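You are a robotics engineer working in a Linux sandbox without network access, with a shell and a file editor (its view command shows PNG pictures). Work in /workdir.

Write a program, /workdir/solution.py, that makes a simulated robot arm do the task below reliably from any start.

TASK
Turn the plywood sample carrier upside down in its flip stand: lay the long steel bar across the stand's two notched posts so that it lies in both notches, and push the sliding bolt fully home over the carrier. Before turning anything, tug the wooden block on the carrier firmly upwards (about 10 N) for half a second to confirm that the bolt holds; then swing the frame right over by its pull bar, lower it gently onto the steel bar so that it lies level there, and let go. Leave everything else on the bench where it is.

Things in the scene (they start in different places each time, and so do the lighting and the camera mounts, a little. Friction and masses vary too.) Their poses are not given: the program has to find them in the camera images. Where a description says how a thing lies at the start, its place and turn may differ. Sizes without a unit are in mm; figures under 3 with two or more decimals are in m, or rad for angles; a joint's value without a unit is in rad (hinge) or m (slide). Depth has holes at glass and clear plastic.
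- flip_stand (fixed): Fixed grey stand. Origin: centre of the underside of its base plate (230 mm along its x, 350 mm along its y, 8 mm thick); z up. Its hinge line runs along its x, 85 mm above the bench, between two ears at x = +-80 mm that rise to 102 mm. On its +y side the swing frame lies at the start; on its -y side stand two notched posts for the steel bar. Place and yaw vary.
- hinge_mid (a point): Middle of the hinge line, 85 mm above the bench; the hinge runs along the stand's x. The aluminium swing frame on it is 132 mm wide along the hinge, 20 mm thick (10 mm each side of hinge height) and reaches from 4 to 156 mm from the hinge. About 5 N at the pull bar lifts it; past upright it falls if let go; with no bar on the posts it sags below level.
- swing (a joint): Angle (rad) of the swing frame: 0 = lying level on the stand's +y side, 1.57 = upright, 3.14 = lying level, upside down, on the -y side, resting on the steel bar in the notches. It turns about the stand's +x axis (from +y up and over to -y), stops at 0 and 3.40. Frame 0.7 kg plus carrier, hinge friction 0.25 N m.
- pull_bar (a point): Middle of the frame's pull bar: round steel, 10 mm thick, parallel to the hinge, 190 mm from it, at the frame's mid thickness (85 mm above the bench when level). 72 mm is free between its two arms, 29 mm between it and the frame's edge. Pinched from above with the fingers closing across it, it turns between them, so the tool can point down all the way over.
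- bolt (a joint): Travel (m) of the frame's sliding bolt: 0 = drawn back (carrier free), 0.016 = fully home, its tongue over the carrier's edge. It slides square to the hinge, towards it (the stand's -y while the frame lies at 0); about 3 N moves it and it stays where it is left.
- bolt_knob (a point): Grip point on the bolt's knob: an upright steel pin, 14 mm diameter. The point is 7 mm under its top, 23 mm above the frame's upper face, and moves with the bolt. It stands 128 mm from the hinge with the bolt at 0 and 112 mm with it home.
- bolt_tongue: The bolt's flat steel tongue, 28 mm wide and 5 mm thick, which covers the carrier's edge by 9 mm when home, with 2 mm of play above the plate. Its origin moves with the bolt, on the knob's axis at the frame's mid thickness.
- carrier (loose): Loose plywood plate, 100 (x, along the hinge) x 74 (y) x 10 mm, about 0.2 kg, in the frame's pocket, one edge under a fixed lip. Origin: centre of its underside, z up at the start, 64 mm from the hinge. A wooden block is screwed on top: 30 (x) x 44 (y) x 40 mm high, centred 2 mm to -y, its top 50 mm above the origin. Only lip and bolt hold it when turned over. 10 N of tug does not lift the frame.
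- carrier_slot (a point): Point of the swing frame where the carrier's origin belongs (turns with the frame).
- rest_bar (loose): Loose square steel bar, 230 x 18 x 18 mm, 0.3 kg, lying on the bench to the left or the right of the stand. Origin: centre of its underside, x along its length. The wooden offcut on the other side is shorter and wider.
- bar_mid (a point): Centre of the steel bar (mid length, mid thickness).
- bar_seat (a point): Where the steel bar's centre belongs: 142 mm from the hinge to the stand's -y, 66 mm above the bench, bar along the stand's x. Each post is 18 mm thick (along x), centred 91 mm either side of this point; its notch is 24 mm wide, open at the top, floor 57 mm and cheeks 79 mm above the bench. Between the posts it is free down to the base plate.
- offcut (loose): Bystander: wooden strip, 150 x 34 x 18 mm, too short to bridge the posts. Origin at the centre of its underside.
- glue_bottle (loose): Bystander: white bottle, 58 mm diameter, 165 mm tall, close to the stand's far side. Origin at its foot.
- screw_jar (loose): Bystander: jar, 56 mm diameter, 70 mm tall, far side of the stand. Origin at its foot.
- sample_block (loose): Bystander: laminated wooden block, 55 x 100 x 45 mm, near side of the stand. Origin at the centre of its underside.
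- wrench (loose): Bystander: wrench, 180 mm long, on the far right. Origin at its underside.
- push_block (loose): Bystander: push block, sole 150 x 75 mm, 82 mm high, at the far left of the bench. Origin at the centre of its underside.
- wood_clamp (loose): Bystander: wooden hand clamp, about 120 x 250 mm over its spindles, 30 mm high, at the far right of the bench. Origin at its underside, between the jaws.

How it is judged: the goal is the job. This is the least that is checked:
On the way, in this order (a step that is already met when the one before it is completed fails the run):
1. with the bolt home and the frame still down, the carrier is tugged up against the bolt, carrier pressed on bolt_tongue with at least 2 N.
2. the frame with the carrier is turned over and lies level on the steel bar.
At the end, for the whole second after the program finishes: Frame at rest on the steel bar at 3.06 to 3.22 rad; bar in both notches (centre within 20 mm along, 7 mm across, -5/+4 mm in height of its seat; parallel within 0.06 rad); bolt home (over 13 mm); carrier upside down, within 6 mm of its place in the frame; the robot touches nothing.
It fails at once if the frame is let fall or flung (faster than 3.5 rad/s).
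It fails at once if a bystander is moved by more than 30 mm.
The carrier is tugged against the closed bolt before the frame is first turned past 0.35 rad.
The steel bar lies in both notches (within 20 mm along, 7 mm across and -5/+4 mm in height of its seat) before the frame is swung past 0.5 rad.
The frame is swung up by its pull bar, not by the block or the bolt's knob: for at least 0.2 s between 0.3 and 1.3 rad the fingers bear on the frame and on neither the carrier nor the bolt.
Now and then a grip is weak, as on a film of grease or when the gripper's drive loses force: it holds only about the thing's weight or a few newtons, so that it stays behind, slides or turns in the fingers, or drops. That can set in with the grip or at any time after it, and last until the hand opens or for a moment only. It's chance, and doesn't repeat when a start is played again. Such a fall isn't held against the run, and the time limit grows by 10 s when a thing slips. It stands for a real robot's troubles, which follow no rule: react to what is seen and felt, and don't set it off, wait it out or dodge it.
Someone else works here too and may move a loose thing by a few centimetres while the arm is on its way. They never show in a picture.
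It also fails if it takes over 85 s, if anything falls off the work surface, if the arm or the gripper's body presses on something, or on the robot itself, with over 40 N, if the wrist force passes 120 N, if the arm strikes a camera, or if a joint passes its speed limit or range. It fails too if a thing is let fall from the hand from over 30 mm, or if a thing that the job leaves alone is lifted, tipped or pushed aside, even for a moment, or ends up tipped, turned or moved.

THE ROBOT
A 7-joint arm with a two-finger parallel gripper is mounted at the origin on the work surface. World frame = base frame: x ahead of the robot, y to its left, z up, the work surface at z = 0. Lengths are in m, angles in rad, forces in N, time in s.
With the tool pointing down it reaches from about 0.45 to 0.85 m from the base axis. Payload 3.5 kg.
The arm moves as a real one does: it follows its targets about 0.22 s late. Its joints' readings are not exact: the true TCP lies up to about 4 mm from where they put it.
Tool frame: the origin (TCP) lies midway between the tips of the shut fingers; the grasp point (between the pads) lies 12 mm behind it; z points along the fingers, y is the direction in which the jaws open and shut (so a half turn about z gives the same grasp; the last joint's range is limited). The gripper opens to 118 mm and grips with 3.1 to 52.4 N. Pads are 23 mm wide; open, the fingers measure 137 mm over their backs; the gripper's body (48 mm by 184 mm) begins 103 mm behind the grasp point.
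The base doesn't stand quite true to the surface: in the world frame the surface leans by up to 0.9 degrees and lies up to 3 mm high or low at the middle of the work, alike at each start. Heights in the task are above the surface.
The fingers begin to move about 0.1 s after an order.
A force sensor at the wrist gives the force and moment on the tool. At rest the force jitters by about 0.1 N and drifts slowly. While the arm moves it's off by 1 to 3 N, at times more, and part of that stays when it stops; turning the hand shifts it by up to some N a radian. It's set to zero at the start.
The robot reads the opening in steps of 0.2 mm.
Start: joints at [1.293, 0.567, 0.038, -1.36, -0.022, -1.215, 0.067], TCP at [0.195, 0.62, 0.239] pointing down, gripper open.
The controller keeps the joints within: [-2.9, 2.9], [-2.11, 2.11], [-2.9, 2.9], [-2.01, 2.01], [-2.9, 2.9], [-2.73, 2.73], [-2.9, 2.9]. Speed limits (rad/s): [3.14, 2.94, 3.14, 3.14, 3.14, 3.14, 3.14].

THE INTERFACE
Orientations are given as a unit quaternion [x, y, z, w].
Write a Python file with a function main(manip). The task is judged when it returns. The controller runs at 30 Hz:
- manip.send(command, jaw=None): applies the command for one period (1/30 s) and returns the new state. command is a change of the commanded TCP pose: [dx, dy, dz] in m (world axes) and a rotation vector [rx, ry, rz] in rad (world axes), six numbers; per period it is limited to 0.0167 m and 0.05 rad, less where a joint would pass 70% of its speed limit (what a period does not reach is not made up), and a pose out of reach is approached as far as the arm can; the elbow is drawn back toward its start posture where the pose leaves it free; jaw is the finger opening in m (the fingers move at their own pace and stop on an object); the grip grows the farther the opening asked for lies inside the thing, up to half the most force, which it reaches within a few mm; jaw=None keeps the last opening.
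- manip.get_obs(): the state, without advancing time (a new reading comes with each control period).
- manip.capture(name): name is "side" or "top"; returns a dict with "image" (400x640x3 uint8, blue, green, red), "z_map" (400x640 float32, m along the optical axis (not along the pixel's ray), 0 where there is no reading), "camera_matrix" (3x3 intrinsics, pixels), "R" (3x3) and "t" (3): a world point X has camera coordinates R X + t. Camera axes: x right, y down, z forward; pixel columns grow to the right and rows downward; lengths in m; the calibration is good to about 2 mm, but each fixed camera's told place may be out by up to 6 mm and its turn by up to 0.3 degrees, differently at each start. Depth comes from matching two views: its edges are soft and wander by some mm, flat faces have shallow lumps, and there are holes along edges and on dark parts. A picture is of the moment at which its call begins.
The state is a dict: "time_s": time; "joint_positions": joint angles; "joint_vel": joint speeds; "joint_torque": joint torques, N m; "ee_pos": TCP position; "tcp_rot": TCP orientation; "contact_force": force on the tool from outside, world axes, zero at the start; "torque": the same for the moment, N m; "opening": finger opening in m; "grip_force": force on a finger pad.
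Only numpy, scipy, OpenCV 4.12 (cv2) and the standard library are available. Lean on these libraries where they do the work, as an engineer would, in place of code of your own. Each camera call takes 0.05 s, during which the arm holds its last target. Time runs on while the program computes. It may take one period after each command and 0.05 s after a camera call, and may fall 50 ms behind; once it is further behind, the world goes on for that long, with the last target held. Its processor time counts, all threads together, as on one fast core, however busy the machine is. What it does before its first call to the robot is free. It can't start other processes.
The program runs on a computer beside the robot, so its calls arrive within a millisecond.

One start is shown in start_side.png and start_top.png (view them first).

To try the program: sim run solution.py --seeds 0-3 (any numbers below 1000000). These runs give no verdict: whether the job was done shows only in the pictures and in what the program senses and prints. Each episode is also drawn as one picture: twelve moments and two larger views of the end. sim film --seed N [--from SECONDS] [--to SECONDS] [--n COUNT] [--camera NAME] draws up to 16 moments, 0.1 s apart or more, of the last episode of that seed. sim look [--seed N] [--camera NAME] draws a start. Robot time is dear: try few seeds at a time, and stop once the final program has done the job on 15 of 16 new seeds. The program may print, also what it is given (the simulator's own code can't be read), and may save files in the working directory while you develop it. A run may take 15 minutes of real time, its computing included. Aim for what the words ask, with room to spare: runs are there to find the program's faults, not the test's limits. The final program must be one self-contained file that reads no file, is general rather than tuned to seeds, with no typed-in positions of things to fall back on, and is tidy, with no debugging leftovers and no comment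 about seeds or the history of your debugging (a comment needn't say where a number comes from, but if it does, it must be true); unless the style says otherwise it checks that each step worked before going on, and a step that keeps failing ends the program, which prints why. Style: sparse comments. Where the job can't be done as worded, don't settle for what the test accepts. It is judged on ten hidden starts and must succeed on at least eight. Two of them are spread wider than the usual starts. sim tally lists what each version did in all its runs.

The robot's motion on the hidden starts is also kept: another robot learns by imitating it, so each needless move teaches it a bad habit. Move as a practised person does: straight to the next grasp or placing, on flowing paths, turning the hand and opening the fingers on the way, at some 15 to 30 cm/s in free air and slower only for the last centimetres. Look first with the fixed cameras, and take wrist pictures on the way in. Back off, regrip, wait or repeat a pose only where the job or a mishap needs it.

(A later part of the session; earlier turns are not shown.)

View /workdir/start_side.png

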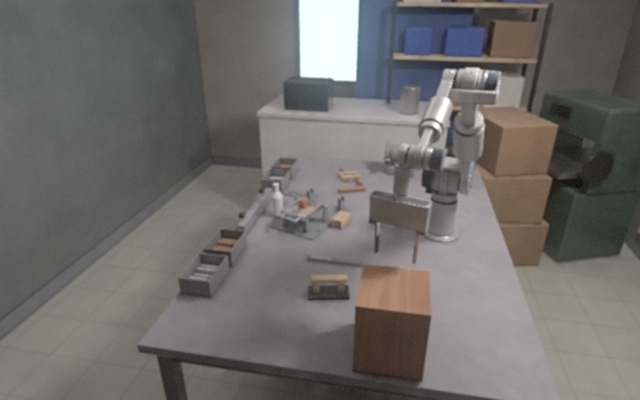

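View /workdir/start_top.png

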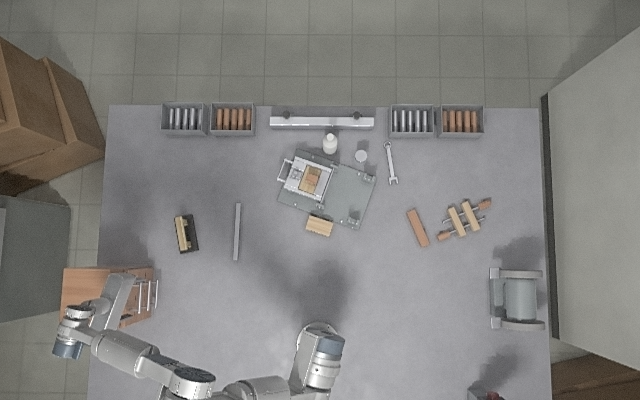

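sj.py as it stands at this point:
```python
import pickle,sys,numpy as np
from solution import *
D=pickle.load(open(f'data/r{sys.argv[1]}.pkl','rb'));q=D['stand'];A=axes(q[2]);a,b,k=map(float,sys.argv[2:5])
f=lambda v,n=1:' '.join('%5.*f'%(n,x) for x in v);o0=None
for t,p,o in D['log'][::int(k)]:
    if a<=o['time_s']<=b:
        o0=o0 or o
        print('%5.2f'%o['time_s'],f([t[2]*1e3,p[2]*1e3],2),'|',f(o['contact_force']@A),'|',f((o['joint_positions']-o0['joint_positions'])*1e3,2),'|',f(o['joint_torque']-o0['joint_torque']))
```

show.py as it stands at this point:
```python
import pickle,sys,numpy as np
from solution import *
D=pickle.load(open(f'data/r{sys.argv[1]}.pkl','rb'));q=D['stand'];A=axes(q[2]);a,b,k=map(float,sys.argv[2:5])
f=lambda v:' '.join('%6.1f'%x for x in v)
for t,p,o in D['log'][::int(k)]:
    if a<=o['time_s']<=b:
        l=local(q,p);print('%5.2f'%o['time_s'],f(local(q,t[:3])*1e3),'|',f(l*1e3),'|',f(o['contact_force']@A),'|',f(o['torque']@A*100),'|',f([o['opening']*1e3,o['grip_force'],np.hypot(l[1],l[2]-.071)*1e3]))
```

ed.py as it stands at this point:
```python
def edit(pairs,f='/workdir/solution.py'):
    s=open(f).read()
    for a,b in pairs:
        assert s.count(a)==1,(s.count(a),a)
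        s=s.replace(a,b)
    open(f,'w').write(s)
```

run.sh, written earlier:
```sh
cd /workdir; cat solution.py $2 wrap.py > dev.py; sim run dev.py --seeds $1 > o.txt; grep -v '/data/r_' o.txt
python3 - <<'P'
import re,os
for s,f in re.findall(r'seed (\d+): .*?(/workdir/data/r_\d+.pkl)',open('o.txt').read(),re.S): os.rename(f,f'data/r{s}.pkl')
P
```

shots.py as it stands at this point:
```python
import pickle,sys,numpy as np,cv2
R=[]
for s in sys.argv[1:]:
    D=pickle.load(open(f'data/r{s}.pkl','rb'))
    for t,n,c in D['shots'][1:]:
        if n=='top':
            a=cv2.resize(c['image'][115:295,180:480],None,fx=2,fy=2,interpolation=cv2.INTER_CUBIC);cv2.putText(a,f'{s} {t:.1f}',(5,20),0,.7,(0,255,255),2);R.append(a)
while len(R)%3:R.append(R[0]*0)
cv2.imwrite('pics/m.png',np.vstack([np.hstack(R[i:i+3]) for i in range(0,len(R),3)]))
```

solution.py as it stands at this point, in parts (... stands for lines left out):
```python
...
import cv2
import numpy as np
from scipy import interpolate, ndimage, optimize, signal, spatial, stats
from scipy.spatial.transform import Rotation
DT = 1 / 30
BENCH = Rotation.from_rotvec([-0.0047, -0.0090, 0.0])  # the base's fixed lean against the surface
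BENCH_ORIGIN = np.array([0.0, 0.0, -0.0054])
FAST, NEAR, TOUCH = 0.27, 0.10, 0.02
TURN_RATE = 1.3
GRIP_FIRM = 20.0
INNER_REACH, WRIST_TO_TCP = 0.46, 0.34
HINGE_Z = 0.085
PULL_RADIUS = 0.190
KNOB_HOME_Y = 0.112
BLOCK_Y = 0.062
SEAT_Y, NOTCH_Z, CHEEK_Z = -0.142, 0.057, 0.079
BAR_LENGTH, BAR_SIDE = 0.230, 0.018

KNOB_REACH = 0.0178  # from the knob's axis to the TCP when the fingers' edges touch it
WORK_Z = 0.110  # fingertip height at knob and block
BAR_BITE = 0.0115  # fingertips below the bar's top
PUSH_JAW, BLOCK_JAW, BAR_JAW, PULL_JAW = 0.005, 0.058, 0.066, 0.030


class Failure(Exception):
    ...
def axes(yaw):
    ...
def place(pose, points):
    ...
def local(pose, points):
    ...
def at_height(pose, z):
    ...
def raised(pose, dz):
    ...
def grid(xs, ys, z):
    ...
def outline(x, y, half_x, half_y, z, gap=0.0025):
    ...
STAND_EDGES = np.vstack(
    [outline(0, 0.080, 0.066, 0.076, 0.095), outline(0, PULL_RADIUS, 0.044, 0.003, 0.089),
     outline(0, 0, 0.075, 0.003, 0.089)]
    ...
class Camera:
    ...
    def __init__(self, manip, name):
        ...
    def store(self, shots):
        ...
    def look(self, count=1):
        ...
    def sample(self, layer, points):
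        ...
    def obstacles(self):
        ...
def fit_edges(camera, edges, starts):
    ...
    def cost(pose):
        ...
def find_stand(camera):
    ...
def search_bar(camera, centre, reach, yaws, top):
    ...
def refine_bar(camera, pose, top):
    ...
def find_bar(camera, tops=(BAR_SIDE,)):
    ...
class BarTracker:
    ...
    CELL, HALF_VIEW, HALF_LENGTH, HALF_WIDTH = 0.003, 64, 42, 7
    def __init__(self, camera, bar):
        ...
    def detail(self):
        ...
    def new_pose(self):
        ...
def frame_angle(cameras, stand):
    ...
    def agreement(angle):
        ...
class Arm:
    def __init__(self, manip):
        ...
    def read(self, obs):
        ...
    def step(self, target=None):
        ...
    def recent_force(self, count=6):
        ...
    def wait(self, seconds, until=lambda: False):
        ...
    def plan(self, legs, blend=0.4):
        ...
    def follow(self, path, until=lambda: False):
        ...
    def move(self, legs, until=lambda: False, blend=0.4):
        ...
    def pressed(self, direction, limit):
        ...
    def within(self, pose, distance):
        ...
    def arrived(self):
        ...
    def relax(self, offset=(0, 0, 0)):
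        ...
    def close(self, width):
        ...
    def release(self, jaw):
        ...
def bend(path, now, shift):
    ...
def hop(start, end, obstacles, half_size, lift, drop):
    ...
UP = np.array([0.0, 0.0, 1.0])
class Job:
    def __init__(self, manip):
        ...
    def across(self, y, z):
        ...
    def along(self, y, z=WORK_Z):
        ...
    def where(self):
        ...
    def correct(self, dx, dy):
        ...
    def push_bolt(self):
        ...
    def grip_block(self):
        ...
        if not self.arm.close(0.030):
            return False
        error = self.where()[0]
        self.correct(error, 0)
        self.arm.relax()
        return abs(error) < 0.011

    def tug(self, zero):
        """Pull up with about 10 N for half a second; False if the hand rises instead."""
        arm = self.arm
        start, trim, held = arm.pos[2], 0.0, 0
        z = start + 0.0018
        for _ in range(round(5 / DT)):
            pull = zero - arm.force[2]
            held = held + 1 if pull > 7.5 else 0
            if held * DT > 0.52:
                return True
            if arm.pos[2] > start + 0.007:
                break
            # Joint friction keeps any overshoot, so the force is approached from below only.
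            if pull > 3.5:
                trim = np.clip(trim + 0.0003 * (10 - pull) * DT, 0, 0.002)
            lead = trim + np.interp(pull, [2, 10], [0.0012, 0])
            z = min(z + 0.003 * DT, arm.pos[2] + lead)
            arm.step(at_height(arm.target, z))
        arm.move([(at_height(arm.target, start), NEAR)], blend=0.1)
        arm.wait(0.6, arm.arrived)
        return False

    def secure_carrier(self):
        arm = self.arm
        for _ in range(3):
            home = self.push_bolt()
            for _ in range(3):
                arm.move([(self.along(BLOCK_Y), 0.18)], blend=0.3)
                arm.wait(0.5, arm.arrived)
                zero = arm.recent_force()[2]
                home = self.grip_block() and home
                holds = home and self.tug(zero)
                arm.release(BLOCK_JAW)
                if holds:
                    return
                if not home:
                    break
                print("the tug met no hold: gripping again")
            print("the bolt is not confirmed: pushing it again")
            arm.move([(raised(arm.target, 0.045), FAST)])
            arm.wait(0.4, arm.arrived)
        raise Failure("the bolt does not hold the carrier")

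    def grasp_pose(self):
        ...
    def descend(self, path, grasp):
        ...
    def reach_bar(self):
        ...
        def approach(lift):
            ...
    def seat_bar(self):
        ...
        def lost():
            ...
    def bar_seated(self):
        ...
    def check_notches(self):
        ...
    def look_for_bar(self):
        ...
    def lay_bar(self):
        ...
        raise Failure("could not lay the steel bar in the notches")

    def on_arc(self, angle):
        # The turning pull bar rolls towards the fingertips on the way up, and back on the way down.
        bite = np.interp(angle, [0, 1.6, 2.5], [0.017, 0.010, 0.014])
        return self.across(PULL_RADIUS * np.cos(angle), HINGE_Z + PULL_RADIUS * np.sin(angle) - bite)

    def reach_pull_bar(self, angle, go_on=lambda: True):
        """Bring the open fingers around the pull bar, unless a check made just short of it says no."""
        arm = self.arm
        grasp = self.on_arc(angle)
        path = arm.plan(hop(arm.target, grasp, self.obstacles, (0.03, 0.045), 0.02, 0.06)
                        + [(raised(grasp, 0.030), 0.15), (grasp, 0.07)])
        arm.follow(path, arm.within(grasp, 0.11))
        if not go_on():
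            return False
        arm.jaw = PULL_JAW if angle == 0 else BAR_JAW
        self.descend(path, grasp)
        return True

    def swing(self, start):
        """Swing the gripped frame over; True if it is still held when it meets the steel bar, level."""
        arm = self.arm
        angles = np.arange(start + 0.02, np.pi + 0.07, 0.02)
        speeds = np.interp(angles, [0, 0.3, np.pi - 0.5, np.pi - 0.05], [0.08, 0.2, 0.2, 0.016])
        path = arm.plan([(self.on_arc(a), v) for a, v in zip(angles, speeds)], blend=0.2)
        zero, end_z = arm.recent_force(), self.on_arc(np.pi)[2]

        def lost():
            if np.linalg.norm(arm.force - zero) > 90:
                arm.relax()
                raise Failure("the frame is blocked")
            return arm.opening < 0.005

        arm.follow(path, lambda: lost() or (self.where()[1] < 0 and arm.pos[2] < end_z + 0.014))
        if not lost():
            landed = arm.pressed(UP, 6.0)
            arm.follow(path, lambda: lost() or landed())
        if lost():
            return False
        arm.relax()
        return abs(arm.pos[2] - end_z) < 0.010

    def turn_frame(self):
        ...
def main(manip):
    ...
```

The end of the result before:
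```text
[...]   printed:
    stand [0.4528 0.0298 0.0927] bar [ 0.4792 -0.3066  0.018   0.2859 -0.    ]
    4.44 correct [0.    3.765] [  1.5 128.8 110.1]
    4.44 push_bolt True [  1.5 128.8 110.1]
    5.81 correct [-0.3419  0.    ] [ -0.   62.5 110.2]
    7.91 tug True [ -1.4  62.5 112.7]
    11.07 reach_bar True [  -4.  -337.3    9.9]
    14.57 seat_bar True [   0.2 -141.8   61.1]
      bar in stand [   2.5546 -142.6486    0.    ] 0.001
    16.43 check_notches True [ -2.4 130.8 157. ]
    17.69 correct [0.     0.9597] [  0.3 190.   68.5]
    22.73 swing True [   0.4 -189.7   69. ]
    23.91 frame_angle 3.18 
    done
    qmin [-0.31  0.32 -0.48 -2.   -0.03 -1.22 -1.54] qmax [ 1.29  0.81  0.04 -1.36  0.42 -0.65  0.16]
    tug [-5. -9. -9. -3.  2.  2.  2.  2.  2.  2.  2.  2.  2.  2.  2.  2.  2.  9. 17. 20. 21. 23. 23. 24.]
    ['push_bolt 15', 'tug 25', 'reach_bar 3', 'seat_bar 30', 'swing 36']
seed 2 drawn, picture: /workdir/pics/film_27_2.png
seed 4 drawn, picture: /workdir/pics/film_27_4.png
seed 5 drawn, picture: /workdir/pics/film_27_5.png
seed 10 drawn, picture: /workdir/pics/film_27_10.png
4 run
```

```bash
cd /workdir; python3 sj.py 5 5.7 7.6 2; echo;python3 sj.py 10 5.5 8 3;echo; python3 sj.py 3 6.4 8.3 3; echo; python3 show.py 5 18.6 23.5 5; python3 show.py 4 7.5 8.1 2; python3 show.py 4 11.1 12.2 3
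```

```text
 5.72 110.00 110.05 |  -0.2  -0.4  -0.1 |  0.00  0.00  0.00  0.00  0.00  0.00  0.00 |   0.0   0.0   0.0   0.0   0.0   0.0   0.0
 5.78 110.00 110.05 |  -0.1  -0.6   0.1 |  0.02 -0.07 -0.41 -0.21  0.26  0.09 -0.55 |   0.3   0.1   0.0  -0.0   0.0  -0.0   0.0
 5.85 110.00 110.10 |   0.0  -0.7   0.1 | -0.01 -0.20 -0.77 -0.31  0.56  0.20 -0.91 |   0.6   0.2   0.0  -0.0   0.0   0.0   0.0
 5.92 110.00 110.12 |  -0.3  -0.3   0.4 |  0.00 -0.24 -1.03 -0.32  0.86  0.34 -1.00 |   1.0   0.5  -0.0  -0.1  -0.1  -0.1  -0.0
 5.98 110.00 110.13 |  -0.3  -0.1  -0.4 |  0.03 -0.26 -1.24 -0.35  1.18  0.37 -1.21 |   1.4   0.2  -0.2  -0.1  -0.1  -0.1  -0.0
 6.05 111.34 110.15 |  -0.0  -0.1  -0.9 | -0.00 -0.28 -1.41 -0.32  1.40  0.37 -1.61 |   2.0   0.4  -0.3   0.1  -0.1  -0.1  -0.0
 6.12 111.37 110.15 |  -0.2  -0.2  -1.5 | -0.01 -0.27 -1.68 -0.36  1.44  0.37 -1.62 |   3.2  -2.1  -0.2   1.2  -0.1  -0.4  -0.0
 6.18 111.38 110.16 |  -0.0  -0.6  -2.0 |  0.02 -0.25 -2.04 -0.37  1.48  0.39 -1.64 |   4.3  -4.3  -0.1   2.4  -0.0  -1.0   0.0
 6.25 111.46 110.44 |  -0.2  -0.5  -2.1 |  0.02 -0.77 -2.34 -0.35  1.57  0.37 -1.63 |   5.5  -1.2  -0.1   3.6  -0.0  -1.5   0.0
 6.32 111.66 110.76 |  -0.4  -0.3  -2.0 |  0.01 -1.38 -2.56 -0.35  1.66  0.38 -1.63 |   6.6  -0.1  -0.1   4.7  -0.0  -2.0   0.0
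 6.38 111.86 110.99 |  -0.2  -0.4  -2.0 |  0.04 -1.82 -2.81 -0.35  1.82  0.36 -1.66 |   7.9  -0.3  -0.1   6.0  -0.0  -2.6  -0.0
 6.45 112.06 111.11 |  -0.2  -0.4  -2.0 |  0.01 -2.02 -3.06 -0.33  1.90  0.39 -1.60 |   9.4  -0.7  -0.1   7.3  -0.0  -3.2  -0.1
 6.52 112.26 111.22 |   0.3   0.0  -1.9 | -0.03 -2.23 -3.24 -0.32  2.01  0.15 -1.61 |  10.9  -0.9  -0.1   8.7  -0.0  -3.5  -0.1
 6.58 112.46 111.32 |  -0.2   0.8  -2.0 |  0.02 -2.42 -3.34 -0.32  2.32 -1.42 -2.11 |  12.5  -0.8  -0.5  10.3  -0.2  -3.6   0.0
 6.65 112.58 111.45 |   0.4   1.6  -2.1 |  0.06 -2.69 -3.39 -0.31  2.59 -2.16 -2.22 |  14.3  -0.7  -1.0  11.9  -0.3  -3.8   0.0
 6.72 112.72 111.58 |   0.3   2.2  -2.1 |  0.02 -2.99 -3.32 -0.31  2.91 -2.81 -2.31 |  16.1  -0.4  -1.5  13.5  -0.4  -4.0   0.0
 6.78 112.85 111.70 |   0.5   3.1  -2.3 |  0.07 -3.19 -3.28 -0.25  3.04 -3.37 -2.35 |  17.9  -0.3  -2.1  15.2  -0.6  -4.2   0.0
 6.85 112.98 111.94 |   0.3   1.6  -2.4 |  0.49 -3.40 -3.43  0.26  3.02 -5.01 -2.38 |  16.7  -0.6  -2.2  14.9  -0.6  -3.7   0.0
 6.92 113.18 112.16 |  -0.3   1.9  -7.6 |  1.15 -3.42 -4.08  0.87  3.10 -6.19 -2.42 |  16.3  -1.6  -1.5  16.0  -0.6  -3.8   0.0
 6.98 112.37 112.18 |   0.6   0.8 -11.8 |  1.74 -3.37 -4.60  0.92  3.04 -6.15 -2.40 |  16.8  -2.3  -1.3  17.3  -0.6  -4.0  -0.0
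 7.05 112.18 112.21 |   1.2   0.2 -15.3 |  2.16 -3.35 -4.99  0.95  3.04 -6.14 -2.35 |  17.3  -0.7  -1.1  18.2  -0.6  -4.0  -0.1
 7.12 112.20 112.21 |   1.5  -0.2 -17.9 |  2.42 -3.30 -5.18  0.99  3.03 -6.17 -2.63 |  17.7   1.0  -1.0  18.9  -0.5  -3.9  -0.1
 7.18 112.22 112.23 |   1.3  -0.6 -19.8 |  2.63 -3.29 -5.44  1.01  3.05 -6.13 -2.68 |  18.0   2.2  -0.9  19.7  -0.4  -3.8  -0.1
 7.25 112.25 112.23 |   0.9  -1.5 -20.3 |  2.83 -3.26 -5.61  1.03  3.04 -6.18 -2.77 |  18.2   3.2  -0.7  20.5  -0.3  -3.7  -0.1
 7.32 112.25 112.28 |   0.2  -2.1 -21.2 |  3.03 -3.28 -5.77  1.13  3.05 -6.27 -2.90 |  18.4   4.1  -0.5  21.3  -0.2  -3.6  -0.1
 7.38 112.26 112.31 |   0.8  -2.7 -22.3 |  3.20 -3.26 -5.98  1.25  3.04 -6.45 -3.03 |  18.6   5.0  -0.3  21.7  -0.0  -3.3  -0.1
 7.45 112.36 112.38 |   0.5  -4.0 -24.0 |  3.31 -3.24 -6.24  1.47  3.15 -6.90 -3.15 |  18.9   5.9  -0.0  22.4  -0.1  -3.1  -0.1
 7.52 112.36 112.40 |  -0.0  -4.3 -24.5 |  3.36 -3.24 -6.52  1.57  3.72 -6.97 -3.52 |  19.4   6.5   0.5  23.1  -0.3  -3.0  -0.1
 7.58 112.36 113.02 |  -1.4  -1.7   0.7 |  3.66 -3.58 -6.61  3.24  3.81 -7.19 -3.95 |  17.4   7.4   0.4  16.4  -0.2  -2.8   0.0

 5.51 110.00 110.38 |   0.2  -0.7   0.1 |  0.00  0.00  0.00  0.00  0.00  0.00  0.00 |   0.0   0.0   0.0   0.0   0.0   0.0   0.0
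 5.61 110.00 110.31 |  -0.3  -0.8   0.2 | -0.81  0.05 -0.34 -0.25  0.38  0.81 -0.81 |  -0.1   0.0  -0.0  -0.0  -0.0   0.1   0.0
 5.71 110.00 110.21 |  -7.8   1.9   5.1 | -1.28  0.07 -0.49 -0.65  0.74  0.56 -0.86 |  -0.2   0.0  -0.1   0.3  -0.1   0.2  -0.0
 5.81 110.00 110.19 |  -3.5   0.4   9.1 | -1.32  0.01 -0.53 -0.82  1.04  0.82 -0.85 |  -0.8   0.2  -0.2   0.6  -0.2   0.3  -0.1
 5.91 111.39 110.18 |  -3.5   0.5   9.1 | -1.35  0.02 -0.54 -0.82  1.02  0.81 -0.87 |   2.2  -0.9  -1.2   0.7  -0.1   0.2  -0.1
 6.01 111.39 110.21 |  -1.7   0.8   3.1 | -1.35  0.05 -1.25 -0.85  1.67  0.87 -0.96 |   5.9  -6.5  -0.8   1.5  -0.4  -0.4   0.0
 6.11 111.46 110.29 |  -1.2  -1.0  -2.0 | -1.37  0.08 -2.49 -0.91  1.68  0.98 -0.99 |   8.4 -10.3  -0.2   2.4  -0.5  -0.9   0.1
 6.21 111.51 110.31 |  -1.0   0.8  -1.8 | -1.34  0.10 -2.66 -0.85  1.72  0.95 -1.01 |  11.1 -14.5  -1.1   3.3  -0.7  -1.4   0.2
 6.31 111.49 110.29 |  -1.2   0.7  -1.7 | -1.35  0.14 -2.66 -0.88  1.72  0.97 -0.92 |  13.9 -18.7  -1.7   4.2  -0.8  -1.9   0.3
 6.41 111.49 110.31 |  -1.1   0.8  -1.6 | -1.35  0.10 -2.70 -0.88  1.71  0.97 -1.00 |  16.8 -22.7  -2.2   5.1  -1.0  -2.3   0.3
 6.51 111.51 110.30 |  -0.8   0.5  -2.4 | -1.17  0.14 -2.79 -0.90  1.70  0.99 -0.96 |  17.5 -26.8  -1.8   5.9  -1.1  -2.8   0.4
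 6.61 111.57 110.40 |  -0.4  -0.1  -1.9 | -0.06  0.11 -3.75 -0.88  1.68  1.01 -0.97 |  16.9 -30.7  -0.8   6.8  -1.2  -3.2   0.4
 6.71 111.63 110.47 |   0.1  -1.1  -1.8 |  0.73  0.07 -4.32 -0.87  1.67  0.98 -0.98 |  17.5 -35.1  -0.1   7.8  -1.3  -3.6   0.5
 6.81 111.68 110.58 |  -0.2  -1.0  -1.6 |  1.28 -0.17 -4.37 -0.89  1.64 -0.76 -0.98 |  17.5 -35.4   0.1   8.8  -1.4  -3.2   0.5
 6.91 111.98 111.07 |  -0.3  -1.0  -1.8 |  1.70 -1.27 -4.37 -0.87  1.66 -1.25 -1.01 |  17.4 -33.2   0.3  10.0  -1.5  -3.3   0.6
 7.01 112.28 111.44 |  -0.1  -1.0  -1.9 |  1.99 -2.11 -4.37 -0.87  1.65 -1.85 -1.00 |  17.5 -33.3   0.5  11.3  -1.7  -3.3   0.6
 7.11 112.58 111.70 |  -0.3  -1.1  -2.1 |  2.23 -2.69 -4.35 -0.83  1.66 -2.66 -1.01 |  17.5 -33.6   0.5  12.8  -1.9  -3.3   0.8
 7.21 112.88 111.91 |  -0.0  -1.3  -2.1 |  2.40 -3.20 -4.36 -0.87  1.64 -3.42 -0.97 |  17.5 -33.6   0.3  14.6  -2.2  -3.3   0.9
 7.31 113.18 112.14 |  -0.0  -1.2  -1.8 |  2.56 -3.71 -4.36 -0.87  1.66 -4.20 -0.40 |  17.5 -33.6   0.1  16.5  -2.5  -3.3   0.8
 7.41 112.84 112.27 |   0.6  -2.4  -8.5 |  2.62 -4.02 -4.36 -0.90  1.63 -4.50 -0.12 |  18.0 -35.9  -0.2  18.1  -2.9  -3.5   0.8
 7.51 112.30 112.30 |   0.3  -4.1 -16.6 |  2.63 -3.92 -4.34 -0.61  1.63 -5.03 -0.04 |  20.1 -33.6  -1.5  19.6  -2.9  -3.4   0.8
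 7.61 112.38 112.43 |  -0.8  -2.4 -19.6 |  3.40 -3.91 -5.36 -0.39  1.74 -5.25 -0.03 |  18.0 -29.5  -1.3  20.8  -2.4  -3.1   0.4
 7.71 112.51 112.54 |  -1.8  -2.6 -21.3 |  4.17 -3.89 -6.19 -0.21  1.69 -5.47 -0.03 |  18.0 -27.3  -1.4  21.9  -2.0  -2.8   0.1
 7.81 112.59 112.62 |  -2.7  -2.5 -22.6 |  4.48 -3.87 -6.68 -0.02  1.76 -5.80 -0.40 |  18.1 -25.7  -1.5  22.9  -1.7  -2.5  -0.0
 7.91 112.68 112.72 |  -4.1  -2.7 -23.3 |  4.60 -3.88 -6.91  0.26  1.77 -6.28 -0.57 |  18.1 -24.4  -1.6  23.8  -1.4  -2.1  -0.2

 6.47 110.00 109.91 |   0.1   0.1  -0.1 |  0.00  0.00  0.00  0.00  0.00  0.00  0.00 |   0.0   0.0   0.0   0.0   0.0   0.0   0.0
 6.57 110.00 109.91 |  -0.4   0.8   1.3 | -0.11 -0.19 -0.08 -0.34  0.41  0.04 -0.20 |  -0.2   0.1  -0.1   0.5  -0.1   0.0  -0.1
 6.67 110.00 109.90 |  -2.0   0.2   0.5 | -0.14 -0.50 -0.09 -0.84  1.43 -0.04 -0.15 |  -0.9   0.9  -0.2   1.0  -0.8   0.1  -0.1
 6.77 111.14 109.89 |  -2.0   0.1   0.2 | -0.15 -0.47 -0.06 -0.80  1.42 -0.04 -0.15 |   0.4  -0.1  -0.5   1.1  -1.0   0.2  -0.1
 6.87 111.29 109.96 |  -2.4  -0.3  -2.6 | -0.13 -0.62 -0.05 -0.85  1.41 -0.04 -0.17 |   2.5  -3.1  -1.1   1.8  -1.2  -0.2   0.1
 6.97 110.90 110.38 |  -4.9  -0.1  -3.1 | -0.11 -1.55 -0.03 -0.96  1.46 -0.19 -0.09 |   3.7  -1.2  -1.6   2.3  -1.5  -0.7   0.3
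 7.07 111.30 110.50 |  -5.7  -0.4  -3.3 | -0.12 -1.81 -0.05 -0.97  1.49 -0.24 -0.06 |   4.3  -2.6  -1.9   2.5  -1.6  -0.8   0.4
 7.17 111.70 110.55 |  -6.0  -0.4  -3.4 | -0.10 -1.91 -0.04 -0.97  1.52 -0.26 -0.08 |   4.4  -3.2  -2.0   2.8  -1.6  -1.0   0.4
 7.27 112.10 110.73 |  -6.9  -0.4  -3.6 | -0.14 -2.31 -0.06 -1.03  1.53 -0.33 -0.06 |   4.6  -3.2  -2.1   3.3  -1.7  -1.3   0.4
 7.37 112.50 110.99 |  -5.7  -0.2  -3.4 | -0.08 -2.81 -0.04 -0.96  1.50 -0.79 -0.06 |   4.8  -2.8  -2.3   3.8  -1.7  -1.4   0.5
 7.47 112.90 111.34 |  -5.2  -0.1  -3.4 | -0.09 -3.52 -0.01 -0.95  1.48 -1.21 -0.06 |   5.0  -2.6  -2.4   4.4  -1.8  -1.5   0.5
 7.57 113.30 111.70 |  -5.2   1.0  -3.2 | -0.12 -4.18 -0.32 -0.91  1.52 -1.69 -0.16 |   5.2  -2.3  -1.4   5.0  -1.9  -1.7   0.5
 7.67 112.44 111.92 |  -3.2   1.3 -10.1 | -0.08 -4.62 -0.55 -0.96  1.50 -1.93 -0.12 |   5.9  -4.7  -1.8   6.1  -2.0  -2.2   0.6
 7.77 110.91 111.93 |  -1.7   1.5 -11.7 | -0.10 -4.65 -0.54 -0.95  1.49 -2.03 -0.16 |   7.3   0.6  -2.2   6.9  -2.3  -2.5   0.8
 7.87 111.31 111.93 |  -1.7   1.4 -11.7 | -0.10 -4.62 -0.58 -0.91  1.49 -2.05 -0.12 |   8.9   7.0  -2.6   7.0  -2.4  -2.2   0.8
 7.97 111.71 111.91 |  -1.7   1.5 -11.7 | -0.13 -4.60 -0.56 -0.97  1.48 -2.00  0.21 |  10.6   9.8  -3.1   7.8  -2.6  -2.1   0.8
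 8.07 111.99 111.93 |  -1.7   1.5 -11.7 | -0.10 -4.63 -0.55 -0.95  1.49 -1.99  0.34 |  12.3  11.1  -3.7   8.9  -2.8  -2.4   0.8
 8.17 111.44 111.93 |  -2.7   3.8 -13.1 | -0.03 -4.60 -0.89 -0.98  1.63 -2.05  0.52 |  14.1  12.5  -3.4  10.1  -3.1  -2.8   0.8
 8.27 111.35 111.95 |  -2.7   3.7 -13.2 | -0.08 -4.64 -0.89 -0.98  1.57 -2.01  0.66 |  15.7  17.2  -3.7  10.8  -3.3  -2.9   0.9

18.60   -0.0  188.5   68.0 |    0.1  190.0   67.5 |    2.0   -1.0   15.4 |  -18.7   53.3  -11.5 |    9.6   26.3  190.1
18.77    0.0  189.1   70.2 |    0.1  190.0   67.4 |   -2.8   -1.3   28.5 |  -10.6  156.5  -12.7 |    9.6   26.2  190.0
18.93   -0.0  189.1   86.6 |    0.2  190.0   67.9 |    3.2   -1.5   -6.5 |  -13.5   -5.2  -11.7 |    9.6   26.2  190.0
19.10   -0.0  185.2  110.6 |    0.0  189.6   78.9 |   11.7    6.7   -7.5 |  177.7 -180.4  -22.6 |    9.6   26.2  189.7
19.27    0.0  175.9  141.0 |   -0.0  187.0  101.3 |   11.7    7.7   -6.9 |  191.2 -154.9  -27.0 |    9.6   26.2  189.4
19.43   -0.0  161.1  170.8 |   -0.0  179.9  129.6 |   10.5    8.4   -4.7 |  209.1 -139.1  -27.2 |    9.6   26.2  189.2
19.60   -0.0  141.5  197.7 |   -0.1  167.5  159.3 |   10.4    8.2   -3.1 |  192.2 -150.2  -25.9 |    9.6   26.2  189.3
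19.77   -0.0  117.7  220.9 |   -0.0  150.1  187.1 |   10.6    3.3   -6.0 |   78.5 -147.9  -24.8 |    9.6   26.2  189.7
19.93    0.0   90.2  239.7 |    0.0  127.3  212.5 |    7.5   -0.2   -7.1 |   40.1  -66.7  -21.8 |    9.6   26.2  190.3
20.10    0.0   60.0  253.5 |    0.1   99.4  234.3 |    3.4    1.2   -4.0 |   83.5  -24.3  -21.3 |    9.6   26.2  191.1
20.27   -0.0   27.8  262.0 |    0.2   69.2  250.2 |    2.7    3.8    1.5 |  125.6   21.6  -22.1 |    9.6   26.2  192.1
20.43    0.0   -5.3  264.6 |    0.3   37.3  260.4 |    1.9    3.6    4.1 |  117.0   35.3  -21.0 |    9.6   26.2  193.1
20.60    0.0  -38.3  260.1 |    0.3    3.7  264.9 |    5.5    2.8    6.5 |   88.8  -35.7  -18.7 |    9.6   26.2  193.9
20.77   -0.0  -69.9  249.9 |    0.4  -30.6  262.4 |    9.2    0.4   -0.1 |   62.9 -119.7  -15.3 |    9.6   26.2  193.8
20.93   -0.0  -99.3  234.4 |    0.6  -62.6  253.5 |   10.5    0.5   -0.5 |   63.2 -136.2  -16.9 |    9.6   26.2  193.0
21.10   -0.0 -125.7  214.1 |    0.8  -92.4  240.8 |   11.0    5.8   -9.7 |  153.3 -167.2  -28.9 |    9.6   26.2  193.4
21.27    0.0 -148.3  189.7 |    0.9 -119.6  223.1 |   10.6    3.5   -3.3 |   96.9 -144.5  -26.9 |    9.6   26.2  193.5
21.43   -0.0 -166.5  162.2 |    1.2 -143.8  200.1 |   10.8   -0.9   -1.7 |   44.9 -139.2  -24.0 |    9.6   26.2  193.3
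21.60    0.0 -177.9  137.3 |    1.3 -163.1  173.9 |    9.8   -0.9   -0.3 |   32.9 -146.9  -22.8 |    9.6   26.2  192.9
21.77    0.0 -183.8  119.0 |    1.5 -175.8  148.7 |   11.3   -0.1   -1.1 |   58.9 -163.4  -24.3 |    9.6   26.2  192.2
21.93   -0.0 -186.7  105.9 |    1.6 -182.6  128.8 |   11.9    2.1   -2.1 |   89.8 -175.0  -28.6 |    9.6   26.2  191.5
22.10    0.0 -188.2   96.7 |    1.6 -186.0  114.1 |   12.3    4.8   -2.9 |  142.3 -180.0  -29.5 |    9.6   26.2  191.0
22.27   -0.0 -189.0   90.2 |    1.7 -187.7  103.5 |   11.8   11.0   -2.6 |  271.9 -183.5  -33.0 |    9.6   26.2  190.5
22.43    0.0 -189.4   85.6 |    1.7 -188.5   96.0 |   11.8   13.7   -2.8 |  332.7 -184.9  -35.5 |    9.6   26.2  190.2
22.60    0.0 -189.7   82.3 |    1.7 -188.9   90.8 |   11.6   13.9   -2.7 |  344.6 -183.0  -35.2 |    9.6   26.2  190.0
22.77   -0.0 -189.8   79.6 |    1.8 -189.1   87.1 |   11.9   14.6   -2.4 |  351.1 -182.2  -36.7 |    9.6   26.2  189.8
22.93    0.0 -189.9   77.0 |    1.8 -189.1   84.2 |   11.5   14.5   -2.4 |  352.6 -180.9  -36.8 |    9.6   26.2  189.6
23.10    0.0 -190.0   74.3 |    1.8 -189.2   81.5 |   11.8   14.5   -2.5 |  356.1 -180.7  -37.4 |    9.6   26.2  189.5
23.27    1.8 -189.2   79.7 |    1.8 -189.2   79.6 |   11.1   20.0   39.5 |  479.2 -124.8  -44.2 |    9.6   26.2  189.4
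23.43    1.8 -189.2   79.7 |    0.9 -191.1   80.1 |    5.1   -0.9   -0.0 |   -1.8  -30.4  -13.8 |   17.4    0.0  191.4
 7.54    0.0   60.9  112.6 |   -0.5   59.8  112.6 |    1.4   -0.5  -22.6 |   15.5  -33.3   16.1 |   29.9   26.2   72.9
 7.61    0.0   60.9  112.6 |   -0.5   59.8  112.6 |    1.5   -1.3  -23.5 |   -2.9  -29.1    4.8 |   29.9   26.2   72.9
 7.67    0.0   60.9  112.6 |    0.1   60.3  113.3 |   -0.3   -0.1    1.0 |   -5.0    7.1    0.6 |   32.5    0.0   73.6
 7.74    0.0   60.9  112.6 |    1.4   61.6  114.1 |    0.7    0.3   -0.3 |    3.2   -1.2    0.8 |   44.3    0.0   75.1
 7.81   -0.0   60.9  113.0 |    1.5   61.9  114.2 |    0.4    0.3   -0.4 |    0.7    0.6    0.7 |   54.4    0.0   75.5
 7.88   -0.0   60.9  116.0 |    1.5   62.0  114.2 |    0.6    0.4   -0.2 |    1.7    0.1    1.0 |   57.1    0.0   75.5
 7.94   -0.0   60.9  123.6 |    1.4   62.1  114.2 |    0.4    0.5   -0.5 |    1.8    0.3    1.3 |   57.8    0.0   75.6
 8.01    0.2   60.5  136.1 |    0.5   61.5  115.1 |    0.1    0.6   -0.9 |   -0.0    0.7    0.9 |   58.0    0.0   75.7
 8.07    1.3   58.0  149.9 |   -0.3   61.4  119.2 |    0.3   -0.3   -1.6 |    0.1    0.7    0.5 |   58.0    0.0   78.1
11.18  234.5 -465.3    7.0 |  236.4 -464.9   17.7 |    2.4    7.5    0.5 |   19.8  -10.6  -10.8 |   66.0    0.0  468.0
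11.28  234.5 -465.3    6.5 |  235.6 -465.0   12.3 |    2.0    7.7    0.6 |   18.9   -9.8  -11.4 |   66.0    0.0  468.7
11.38  234.5 -465.3    6.5 |  235.0 -465.0    9.0 |    1.5    7.8    0.4 |   18.8   -9.7  -11.0 |   66.0    0.0  469.1
11.47  234.5 -465.3    6.5 |  234.3 -465.0    6.5 |    2.6    8.2    0.2 |   18.6   -9.8  -11.4 |   63.3    0.0  469.5
11.57  234.5 -465.3    6.5 |  233.5 -464.8    4.3 |    2.3    7.6   -0.1 |   18.8  -10.6  -11.1 |   44.6    0.0  469.6
11.68  234.5 -465.3    6.5 |  233.2 -464.7    3.5 |    2.6    7.8    0.0 |   18.7  -10.9  -10.9 |   26.7    0.0  469.6
11.78  234.5 -465.3    6.5 |  233.8 -464.7    4.7 |    2.4    7.4   -2.8 |   11.3  -12.0  -11.2 |   17.8   26.2  469.4
11.88  234.5 -465.3    6.6 |  234.0 -464.8    5.6 |    2.2    7.4   -2.4 |   15.6  -15.2  -10.9 |   17.8   26.2  469.4
11.97  234.5 -465.3    9.9 |  234.2 -464.9    6.2 |    2.8    7.8   -2.7 |   15.9  -15.6  -11.5 |   17.8   26.2  469.4
12.07  234.5 -465.3   23.3 |  234.4 -465.0    7.3 |    2.3    7.8   -3.1 |   15.6  -13.2  -11.1 |   17.8   26.2  469.3
12.18  233.1 -463.4   45.0 |  235.9 -465.7   12.5 |    2.7    7.6   -3.4 |   10.6  -26.1  -11.3 |   17.8   26.2  469.3
```

```bash
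cd /workdir; cat > tg.py <<'E'
import pickle,sys,numpy as np
from solution import *
np.set_printoptions(linewidth=220,suppress=True,formatter={'float':'{:3.0f}'.format})
for s in sys.argv[1:]:
    D=pickle.load(open(f'data/r{s}.pkl','rb'));A=axes(D['stand'][2]);L=D['log']
    g=lambda k:np.array([l[2][k] for l in L]);T,F,M,W=g('time_s'),g('contact_force')@A,g('torque')@A,g('opening');Z=np.array([l[1][2] for l in L])
    for te in [t for t,n in D['ev'] if n=='tug']:
        e=np.searchsorted(T,te);b=np.nonzero(W[:e]>.045)[0][-1];f=(F-F[b-4:b+1].mean(0))[b+3:e+3:3];m=(M-M[b-4:b+1].mean(0))[b+3:e+3:3]
        pull=-f[:,2];mom=-(m[:,0]-.245*f[:,1])
        print(s,'pull  ',pull,'rise %.1f'%((Z[e]-Z[b])*1e3));print(s,'side  ',f[:,1]);print(s,'tongue',(mom+.029*(pull-2))/.064)
E
python3 tg.py 3 5
python3 - <<'E'
from ed import edit
s=open('solution.py').read()
def between(a,b): i=s.index(a); return s[i:s.index(b,i)]
edit([(between("    def tug(","    def secure_carrier"),'''    def tug(self, zero):
        """Pull up with about 10 N for half a second; False if the hand rises instead.

        The hand also leans towards the hinge, which steadies the arm's force and loads the bolt's side.
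        """
        arm = self.arm
        outward = axes(self.stand[2])[:, 1]
        start, up, lean, held = arm.target, 0.001, 0.0035, 0
        for _ in range(round(5 / DT)):
            pull, side = (zero - arm.force) @ UP, (arm.force - zero) @ outward
            held = held + 1 if pull > 8.5 else 0
            if held * DT > 0.52:
                return True
            if arm.pos[2] > start[2] + 0.007:
                break
            up += np.interp(pull, [3, 11], [0.004, 0]) * DT
            lean = np.clip(lean + 0.0006 * (7.5 - side) * DT, 0, 0.007)
            arm.step(np.r_[start[:3] + up * UP - lean * outward, start[3:]])
        arm.move([(start, NEAR)], blend=0.1)
        arm.wait(0.6, arm.arrived)
        return False

'''),("zero = arm.recent_force()[2]","zero = arm.recent_force()")])
E
cat > p3.py <<'E'

def main(manip):
    Job(manip).secure_carrier()
E
bash run.sh 5,10,15 p3.py | grep -v 'tug \['; python3 tg.py 5 10 15
```

```text
3 pull   [ -0  -8  -1  -0   3   3   3   3   3   3   3   4  11  12  12  12  12  13  13] rise 2.0
3 side   [  0   2   0  -0  -0  -0  -0  -0  -0  -0  -0   1   1   1   1   1   3   4   4]
3 tongue [ -1  -4  -0  -1   0   0   0   0   0  -0  -0   0   5   5   5   5   6   7   7]
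5 pull   [ -0  -1   0   1   2   2   2   2   2   2   2   7  13  18  20  21  23  24] rise 2.3
5 side   [ -0   0   1   0   0   0   0   1   2   3   3   2   1   0  -1  -2  -3  -4]
5 tongue [ -2  -1  -0   0   0   0   1   1   1  -1   0   3   4   5   5   5   4   4]
seed 5: ran (8.45 s, 0.38 s of it while the program computed)
  peaks (forces smoothed over 0.04 s; joint_speed as a share of its limit): {'wrist_N': 15.09, 'joint_speed': 0.18}
  printed:
    stand [ 0.4616  0.1232 -0.1566] bar [ 0.5878 -0.3766  0.018  -0.5885 -0.    ]
    4.65 correct [ 0.     -3.2114] [  0.7 128.6 110.4]
    4.65 push_bolt True [  0.7 128.6 110.4]
    5.98 correct [0.1435 0.    ] [  0.   62.3 110.1]
    6.95 tug True [  0.1  61.3 112.2]
    qmin [ 0.49  0.49 -0.09 -1.91 -0.03 -1.22 -1.03] qmax [ 1.29  0.57  0.04 -1.36  0.05 -0.73  0.07]
    ['push_bolt 12', 'tug 15']
seed 10: ran (9.57 s, 0.4 s of it while the program computed)
  peaks (forces smoothed over 0.04 s; joint_speed as a share of its limit): {'wrist_N': 16.73, 'joint_speed': 0.25}
  printed:
    stand [0.4528 0.0298 0.0927] bar [ 0.4792 -0.3066  0.018   0.2859 -0.    ]
    4.43 correct [0.     3.8401] [  1.5 128.8 110. ]
    4.43 push_bolt True [  1.5 128.8 110. ]
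    5.80 correct [-0.3693  0.    ] [  0.   62.5 110.1]
    8.07 tug True [ -1.6  61.5 112.3]
    qmin [ 0.48  0.38 -0.26 -2.   -0.03 -1.22 -1.55] qmax [ 1.29  0.57  0.04 -1.36  0.17 -0.69  0.07]
    ['push_bolt 13', 'tug 16']
seed 15: ran (13.27 s, 0.3 s of it while the program computed)
  peaks (forces smoothed over 0.04 s; joint_speed as a share of its limit): {'wrist_N': 13.33, 'joint_speed': 0.18}
  printed:
    stand [ 0.6378  0.0146 -0.0534] bar [ 0.4815  0.2923  0.018  -0.0215 -0.    ]
    5.27 correct [ 0.    -3.758] [  0.8 129.3 110.6]
    5.27 push_bolt True [  0.8 129.3 110.6]
    6.57 correct [-1.3207  0.    ] [ -0.   62.9 110.5]
    8.97 tug False [ -0.1  60.8 113.3]
    the tug met no hold: gripping again
    9.97 correct [0.1089 0.    ] [  0.   62.9 110.9]
    11.77 tug True [ -0.3  61.2 112.8]
    qmin [ 0.15  0.49 -0.02 -1.6  -0.03 -1.22 -1.35] qmax [ 1.29  0.71  0.04 -1.36 -0.   -0.93  0.07]
    ['push_bolt 12', 'tug 28', 'tug 23']
seed 5 drawn, picture: /workdir/pics/film_30_5.png
seed 10 drawn, picture: /workdir/pics/film_30_10.png
seed 15 drawn, picture: /workdir/pics/film_30_15.png
3 run
5 pull   [ -0  -1   0   2   2   3   9  11  12  12  11  11  11] rise 2.2
5 side   [ -0   0   1   0   4   6   9   9   8   8  10  10  11]
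5 tongue [ -2  -1  -0   1   1   1   7  10   9   9  10  10  10]
10 pull   [ -0  -9  -9  -8  -4  -9 -10 -10  -9  -9  -8  -7   1   3   3   3   3   3   4   8  11  10  11  11  12  12] rise 2.0
10 side   [  0   1   1   3   6   9  10  10   9  10   9  12   9   8  11  10   9   9  11  12  13   9   9   8   8   7]
10 tongue [ -1  -4  -4  -2   0  -0  -0  -0  -0   0  -0   1   1  -0   0   0  -1   0  -0   5   7   8   8   8   8   7]
15 pull   [ -1  -3  -0  -1   2   1   1   1   1   1   1   1   1   1   1   1   1   1   1   1   1   1   1   1  -1  -1  -1] rise 2.7
15 side   [ -0   1   0   1   1   0   0   0   0   0   0   0   0   0   0  -0   0  -0  -0  -0  -0  -0  -0  -0  -1  -0  -1]
15 tongue [ -1  -1   0  -1   1  -1  -1  -1  -2  -2  -2  -1  -1  -1  -1  -2  -0  -1  -1  -1  -2  -1  -1  -1  -4  -2  -3]
15 pull   [ -0  -5  -5  -6  -5  -5  -5  -5  -7  -7  -6  -6  -6   4   4   9   9   9   9   9   9] rise 1.9
15 side   [  0   1  -1  -1  -1  -2   1   3   4   4   5   4   4   6   9   9   9   9   9   9   9]
15 tongue [ -1  -2  -3  -3  -2  -2  -1  -0  -0  -0   0   0   1   2   2   5   5   6   6   6   6]
```

```bash
cd /workdir; python3 show.py 15 6.4 7.2 4; python3 - <<'E'
from ed import edit
s=open('solution.py').read()
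def between(a,b): i=s.index(a); return s[i:s.index(b,i)]
edit([("0.001, 0.0035, 0","0.001, 0.003, 0"),("np.interp(pull, [3, 11], [0.004, 0])","np.interp(pull, [-1, 1, 3, 11], [0.009, 0.004, 0.004, 0])"),
("KNOB_REACH = 0.0178","KNOB_REACH = 0.017"),
(between("        # The turning pull bar","    def reach_pull_bar"),'''        # With the hand just inside the circle, the turning pull bar rolls on the outer pad:
        # towards the fingertips on the way up, and back on the way down.
        radius = PULL_RADIUS - np.interp(angle, [0, 0.1, 1.6, 2.2], [0, 0.0007, 0.0007, 0.002])
        bite = np.interp(angle, [0, 1.6, np.pi], [0.019, 0.011, 0.017])
        return self.across(radius * np.cos(angle), HINGE_Z + radius * np.sin(angle) - bite)

'''),("end_z + 0.014","end_z + 0.016")])
E
cat > mess.py <<'E'

def _mess(m,J):
    S={'n':0,'done':set()}
    class X:
        get_obs=staticmethod(m.get_obs);capture=staticmethod(m.capture)
        def send(s,c,jaw=None):
            j=J[0];p=j.where();a=j.arm;th=np.arctan2(p[2]-.07,p[1])
            for i,(kind,test) in enumerate(FAULTS):
                w={'bar':.018,'pull':.01}[kind]
                if i not in S['done'] and S['n']==0 and a.grip>20 and abs(a.opening-w)<.002 and test(p,th):
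                    S['done'].add(i);S['n']=14;S['w']=w+.012;print('INJECT',kind,p.round(3))
            if S['n']:S['n']-=1;jaw=S['w']
            return m.send(c,jaw)
    return X()
_sc0=Job.secure_carrier
def _sc(j):
    j.correct(*ERR0);_sc0(j);j.correct(*ERR1)
Job.secure_carrier=_sc
E
(cat mess.py; echo "FAULTS=[('bar',lambda p,t:p[1]>-.24),('pull',lambda p,t:.1<t<1)];ERR0=(.013,.005);ERR1=(0,0)")>f1.py
(cat mess.py; echo "FAULTS=[('bar',lambda p,t:p[1]<.15),('pull',lambda p,t:2.85<t)];ERR0=(-.009,-.006);ERR1=(0,.006)")>f2.py
bash run.sh 0 f1.py; bash run.sh 13 f2.py; python3 shots.py 0 13
```

```text
 6.43    1.2   62.0  110.0 |    1.2   62.7  110.5 |   -1.2    0.6    1.1 |    0.8   12.2    0.8 |   34.2    0.3   74.1
 6.57    1.2   62.0  110.0 |   -0.1   62.9  110.5 |   -3.2    1.0    0.9 |    3.7   79.4   -9.9 |   29.9   26.2   74.3
 6.70   -0.1   59.0  111.9 |   -0.2   62.8  110.4 |   -4.3    1.2    1.4 |   16.0   87.3  -13.2 |   29.9   14.3   74.1
 6.83   -0.1   58.5  112.4 |   -0.3   60.9  111.3 |   -4.6    1.1   -1.0 |    9.6   84.3   -7.4 |   29.9   12.6   73.0
 6.97   -0.1   58.0  112.9 |   -0.1   59.3  112.4 |   -5.5    1.0   -0.6 |    9.6  107.3   -8.9 |   29.9   12.6   72.3
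 7.10   -0.1   57.5  113.5 |    0.1   58.6  113.0 |   -5.9    0.9   -0.4 |   12.5  128.3  -10.0 |   29.9   12.6   72.1
seed 0: ran (23.42 s, 0.38 s of it while the program computed)
  peaks (forces smoothed over 0.04 s; joint_speed as a share of its limit): {'wrist_N': 87.5, 'joint_speed': 0.21}
  printed:
    stand [0.5959 0.0463 0.0821] bar [ 0.5052 -0.2791  0.018   0.2335 -0.    ]
    0.48 correct [13.  5.] [-363.5  598.1  244.9]
    6.25 push_bolt False [  3.2 101.6 110.4]
    the bolt is not confirmed: pushing it again
    12.85 push_bolt False [  0.1 101.6 110.2]
    the bolt is not confirmed: pushing it again
    19.55 push_bolt False [  0.1 101.6 110.2]
    the bolt is not confirmed: pushing it again
    gave up: the bolt does not hold the carrier
    qmin [ 0.25  0.49 -0.01 -1.63 -0.03 -1.22 -1.41] qmax [ 1.29  0.66  0.04 -1.36  0.03 -0.86  0.07]
    ['push_bolt 15', 'push_bolt 92', 'push_bolt 78']
seed 0 drawn, picture: /workdir/pics/film_31_0.png
1 run
seed 13: ran (38.3 s, 2.27 s of it while the program computed)
  peaks (forces smoothed over 0.04 s; joint_speed as a share of its limit): {'wrist_N': 87.15, 'joint_speed': 0.43}; upsets: ['rest_bar was moved 32 mm at 1.9 s']
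  printed:
    stand [ 0.5532 -0.0297 -0.1695] bar [ 0.5038  0.2936  0.018   0.2497 -0.    ]
    0.47 correct [-9. -6.] [-451.3  585.1  244.8]
    5.08 correct [0.     0.3303] [ -0.1 128.5 110.2]
    5.08 push_bolt True [ -0.1 128.5 110.2]
    6.38 correct [4.2429 0.    ] [ -0.   62.9 110.9]
    7.34 tug True [  0.2  61.7 112.1]
    7.54 correct [0. 6.] [ -2.9  54.3 112.2]
    8.43 new_pose [0.4753 0.267  0.2497] [-21.5 113.1 164.4]
    the bar has been moved
    9.12 new_pose [0.4841 0.2692 0.2497] [-91.4 229.3 107.6]
    the bar has been moved
    10.11 reach_bar True [-113.2  284.3    9.2]
    INJECT bar [-0.076  0.148  0.139]
    12.51 seat_bar False [-35.7 -29.2 156.8]
      bar in stand [-186.9246  139.8811    0.    ] -1.252
      bar in stand [-186.5651  139.225     0.    ] -1.252
    17.27 look_for_bar None [-79.6 229.9 231.1]
    the bar is not in the notches: taking it again
    20.74 reach_bar True [-185.9  141.3    8.8]
    the bar landed on a cheek: trying beside it
    the bar landed on a cheek: trying beside it
    27.07 seat_bar True [   0.2 -145.6   63.7]
      bar in stand [   1.4278 -141.0983    0.    ] 0.001
    28.93 check_notches True [ -2.2 131.3 157. ]
    30.23 correct [ 0.     -6.7809] [  0.4 190.   66.3]
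    INJECT pull [ 0.001 -0.181  0.124]
    35.73 swing True [   4.  -189.4   63.8]
    36.92 frame_angle 3.16 
    done
    qmin [-0.29  0.38 -1.08 -2.   -0.03 -1.22 -1.33] qmax [ 1.29  0.99  0.04 -1.36  1.17 -0.61  1.04]
    tug [-9. -1. -0.  0.  5.  7. 10. 13. 13. 14. 14. 14.]
    ['push_bolt 13', 'tug 22', 'reach_bar 5', 'seat_bar 37', 'reach_bar 8', 'seat_bar 48', 'swing 91']
seed 13 drawn, picture: /workdir/pics/film_32_13.png
1 run
```

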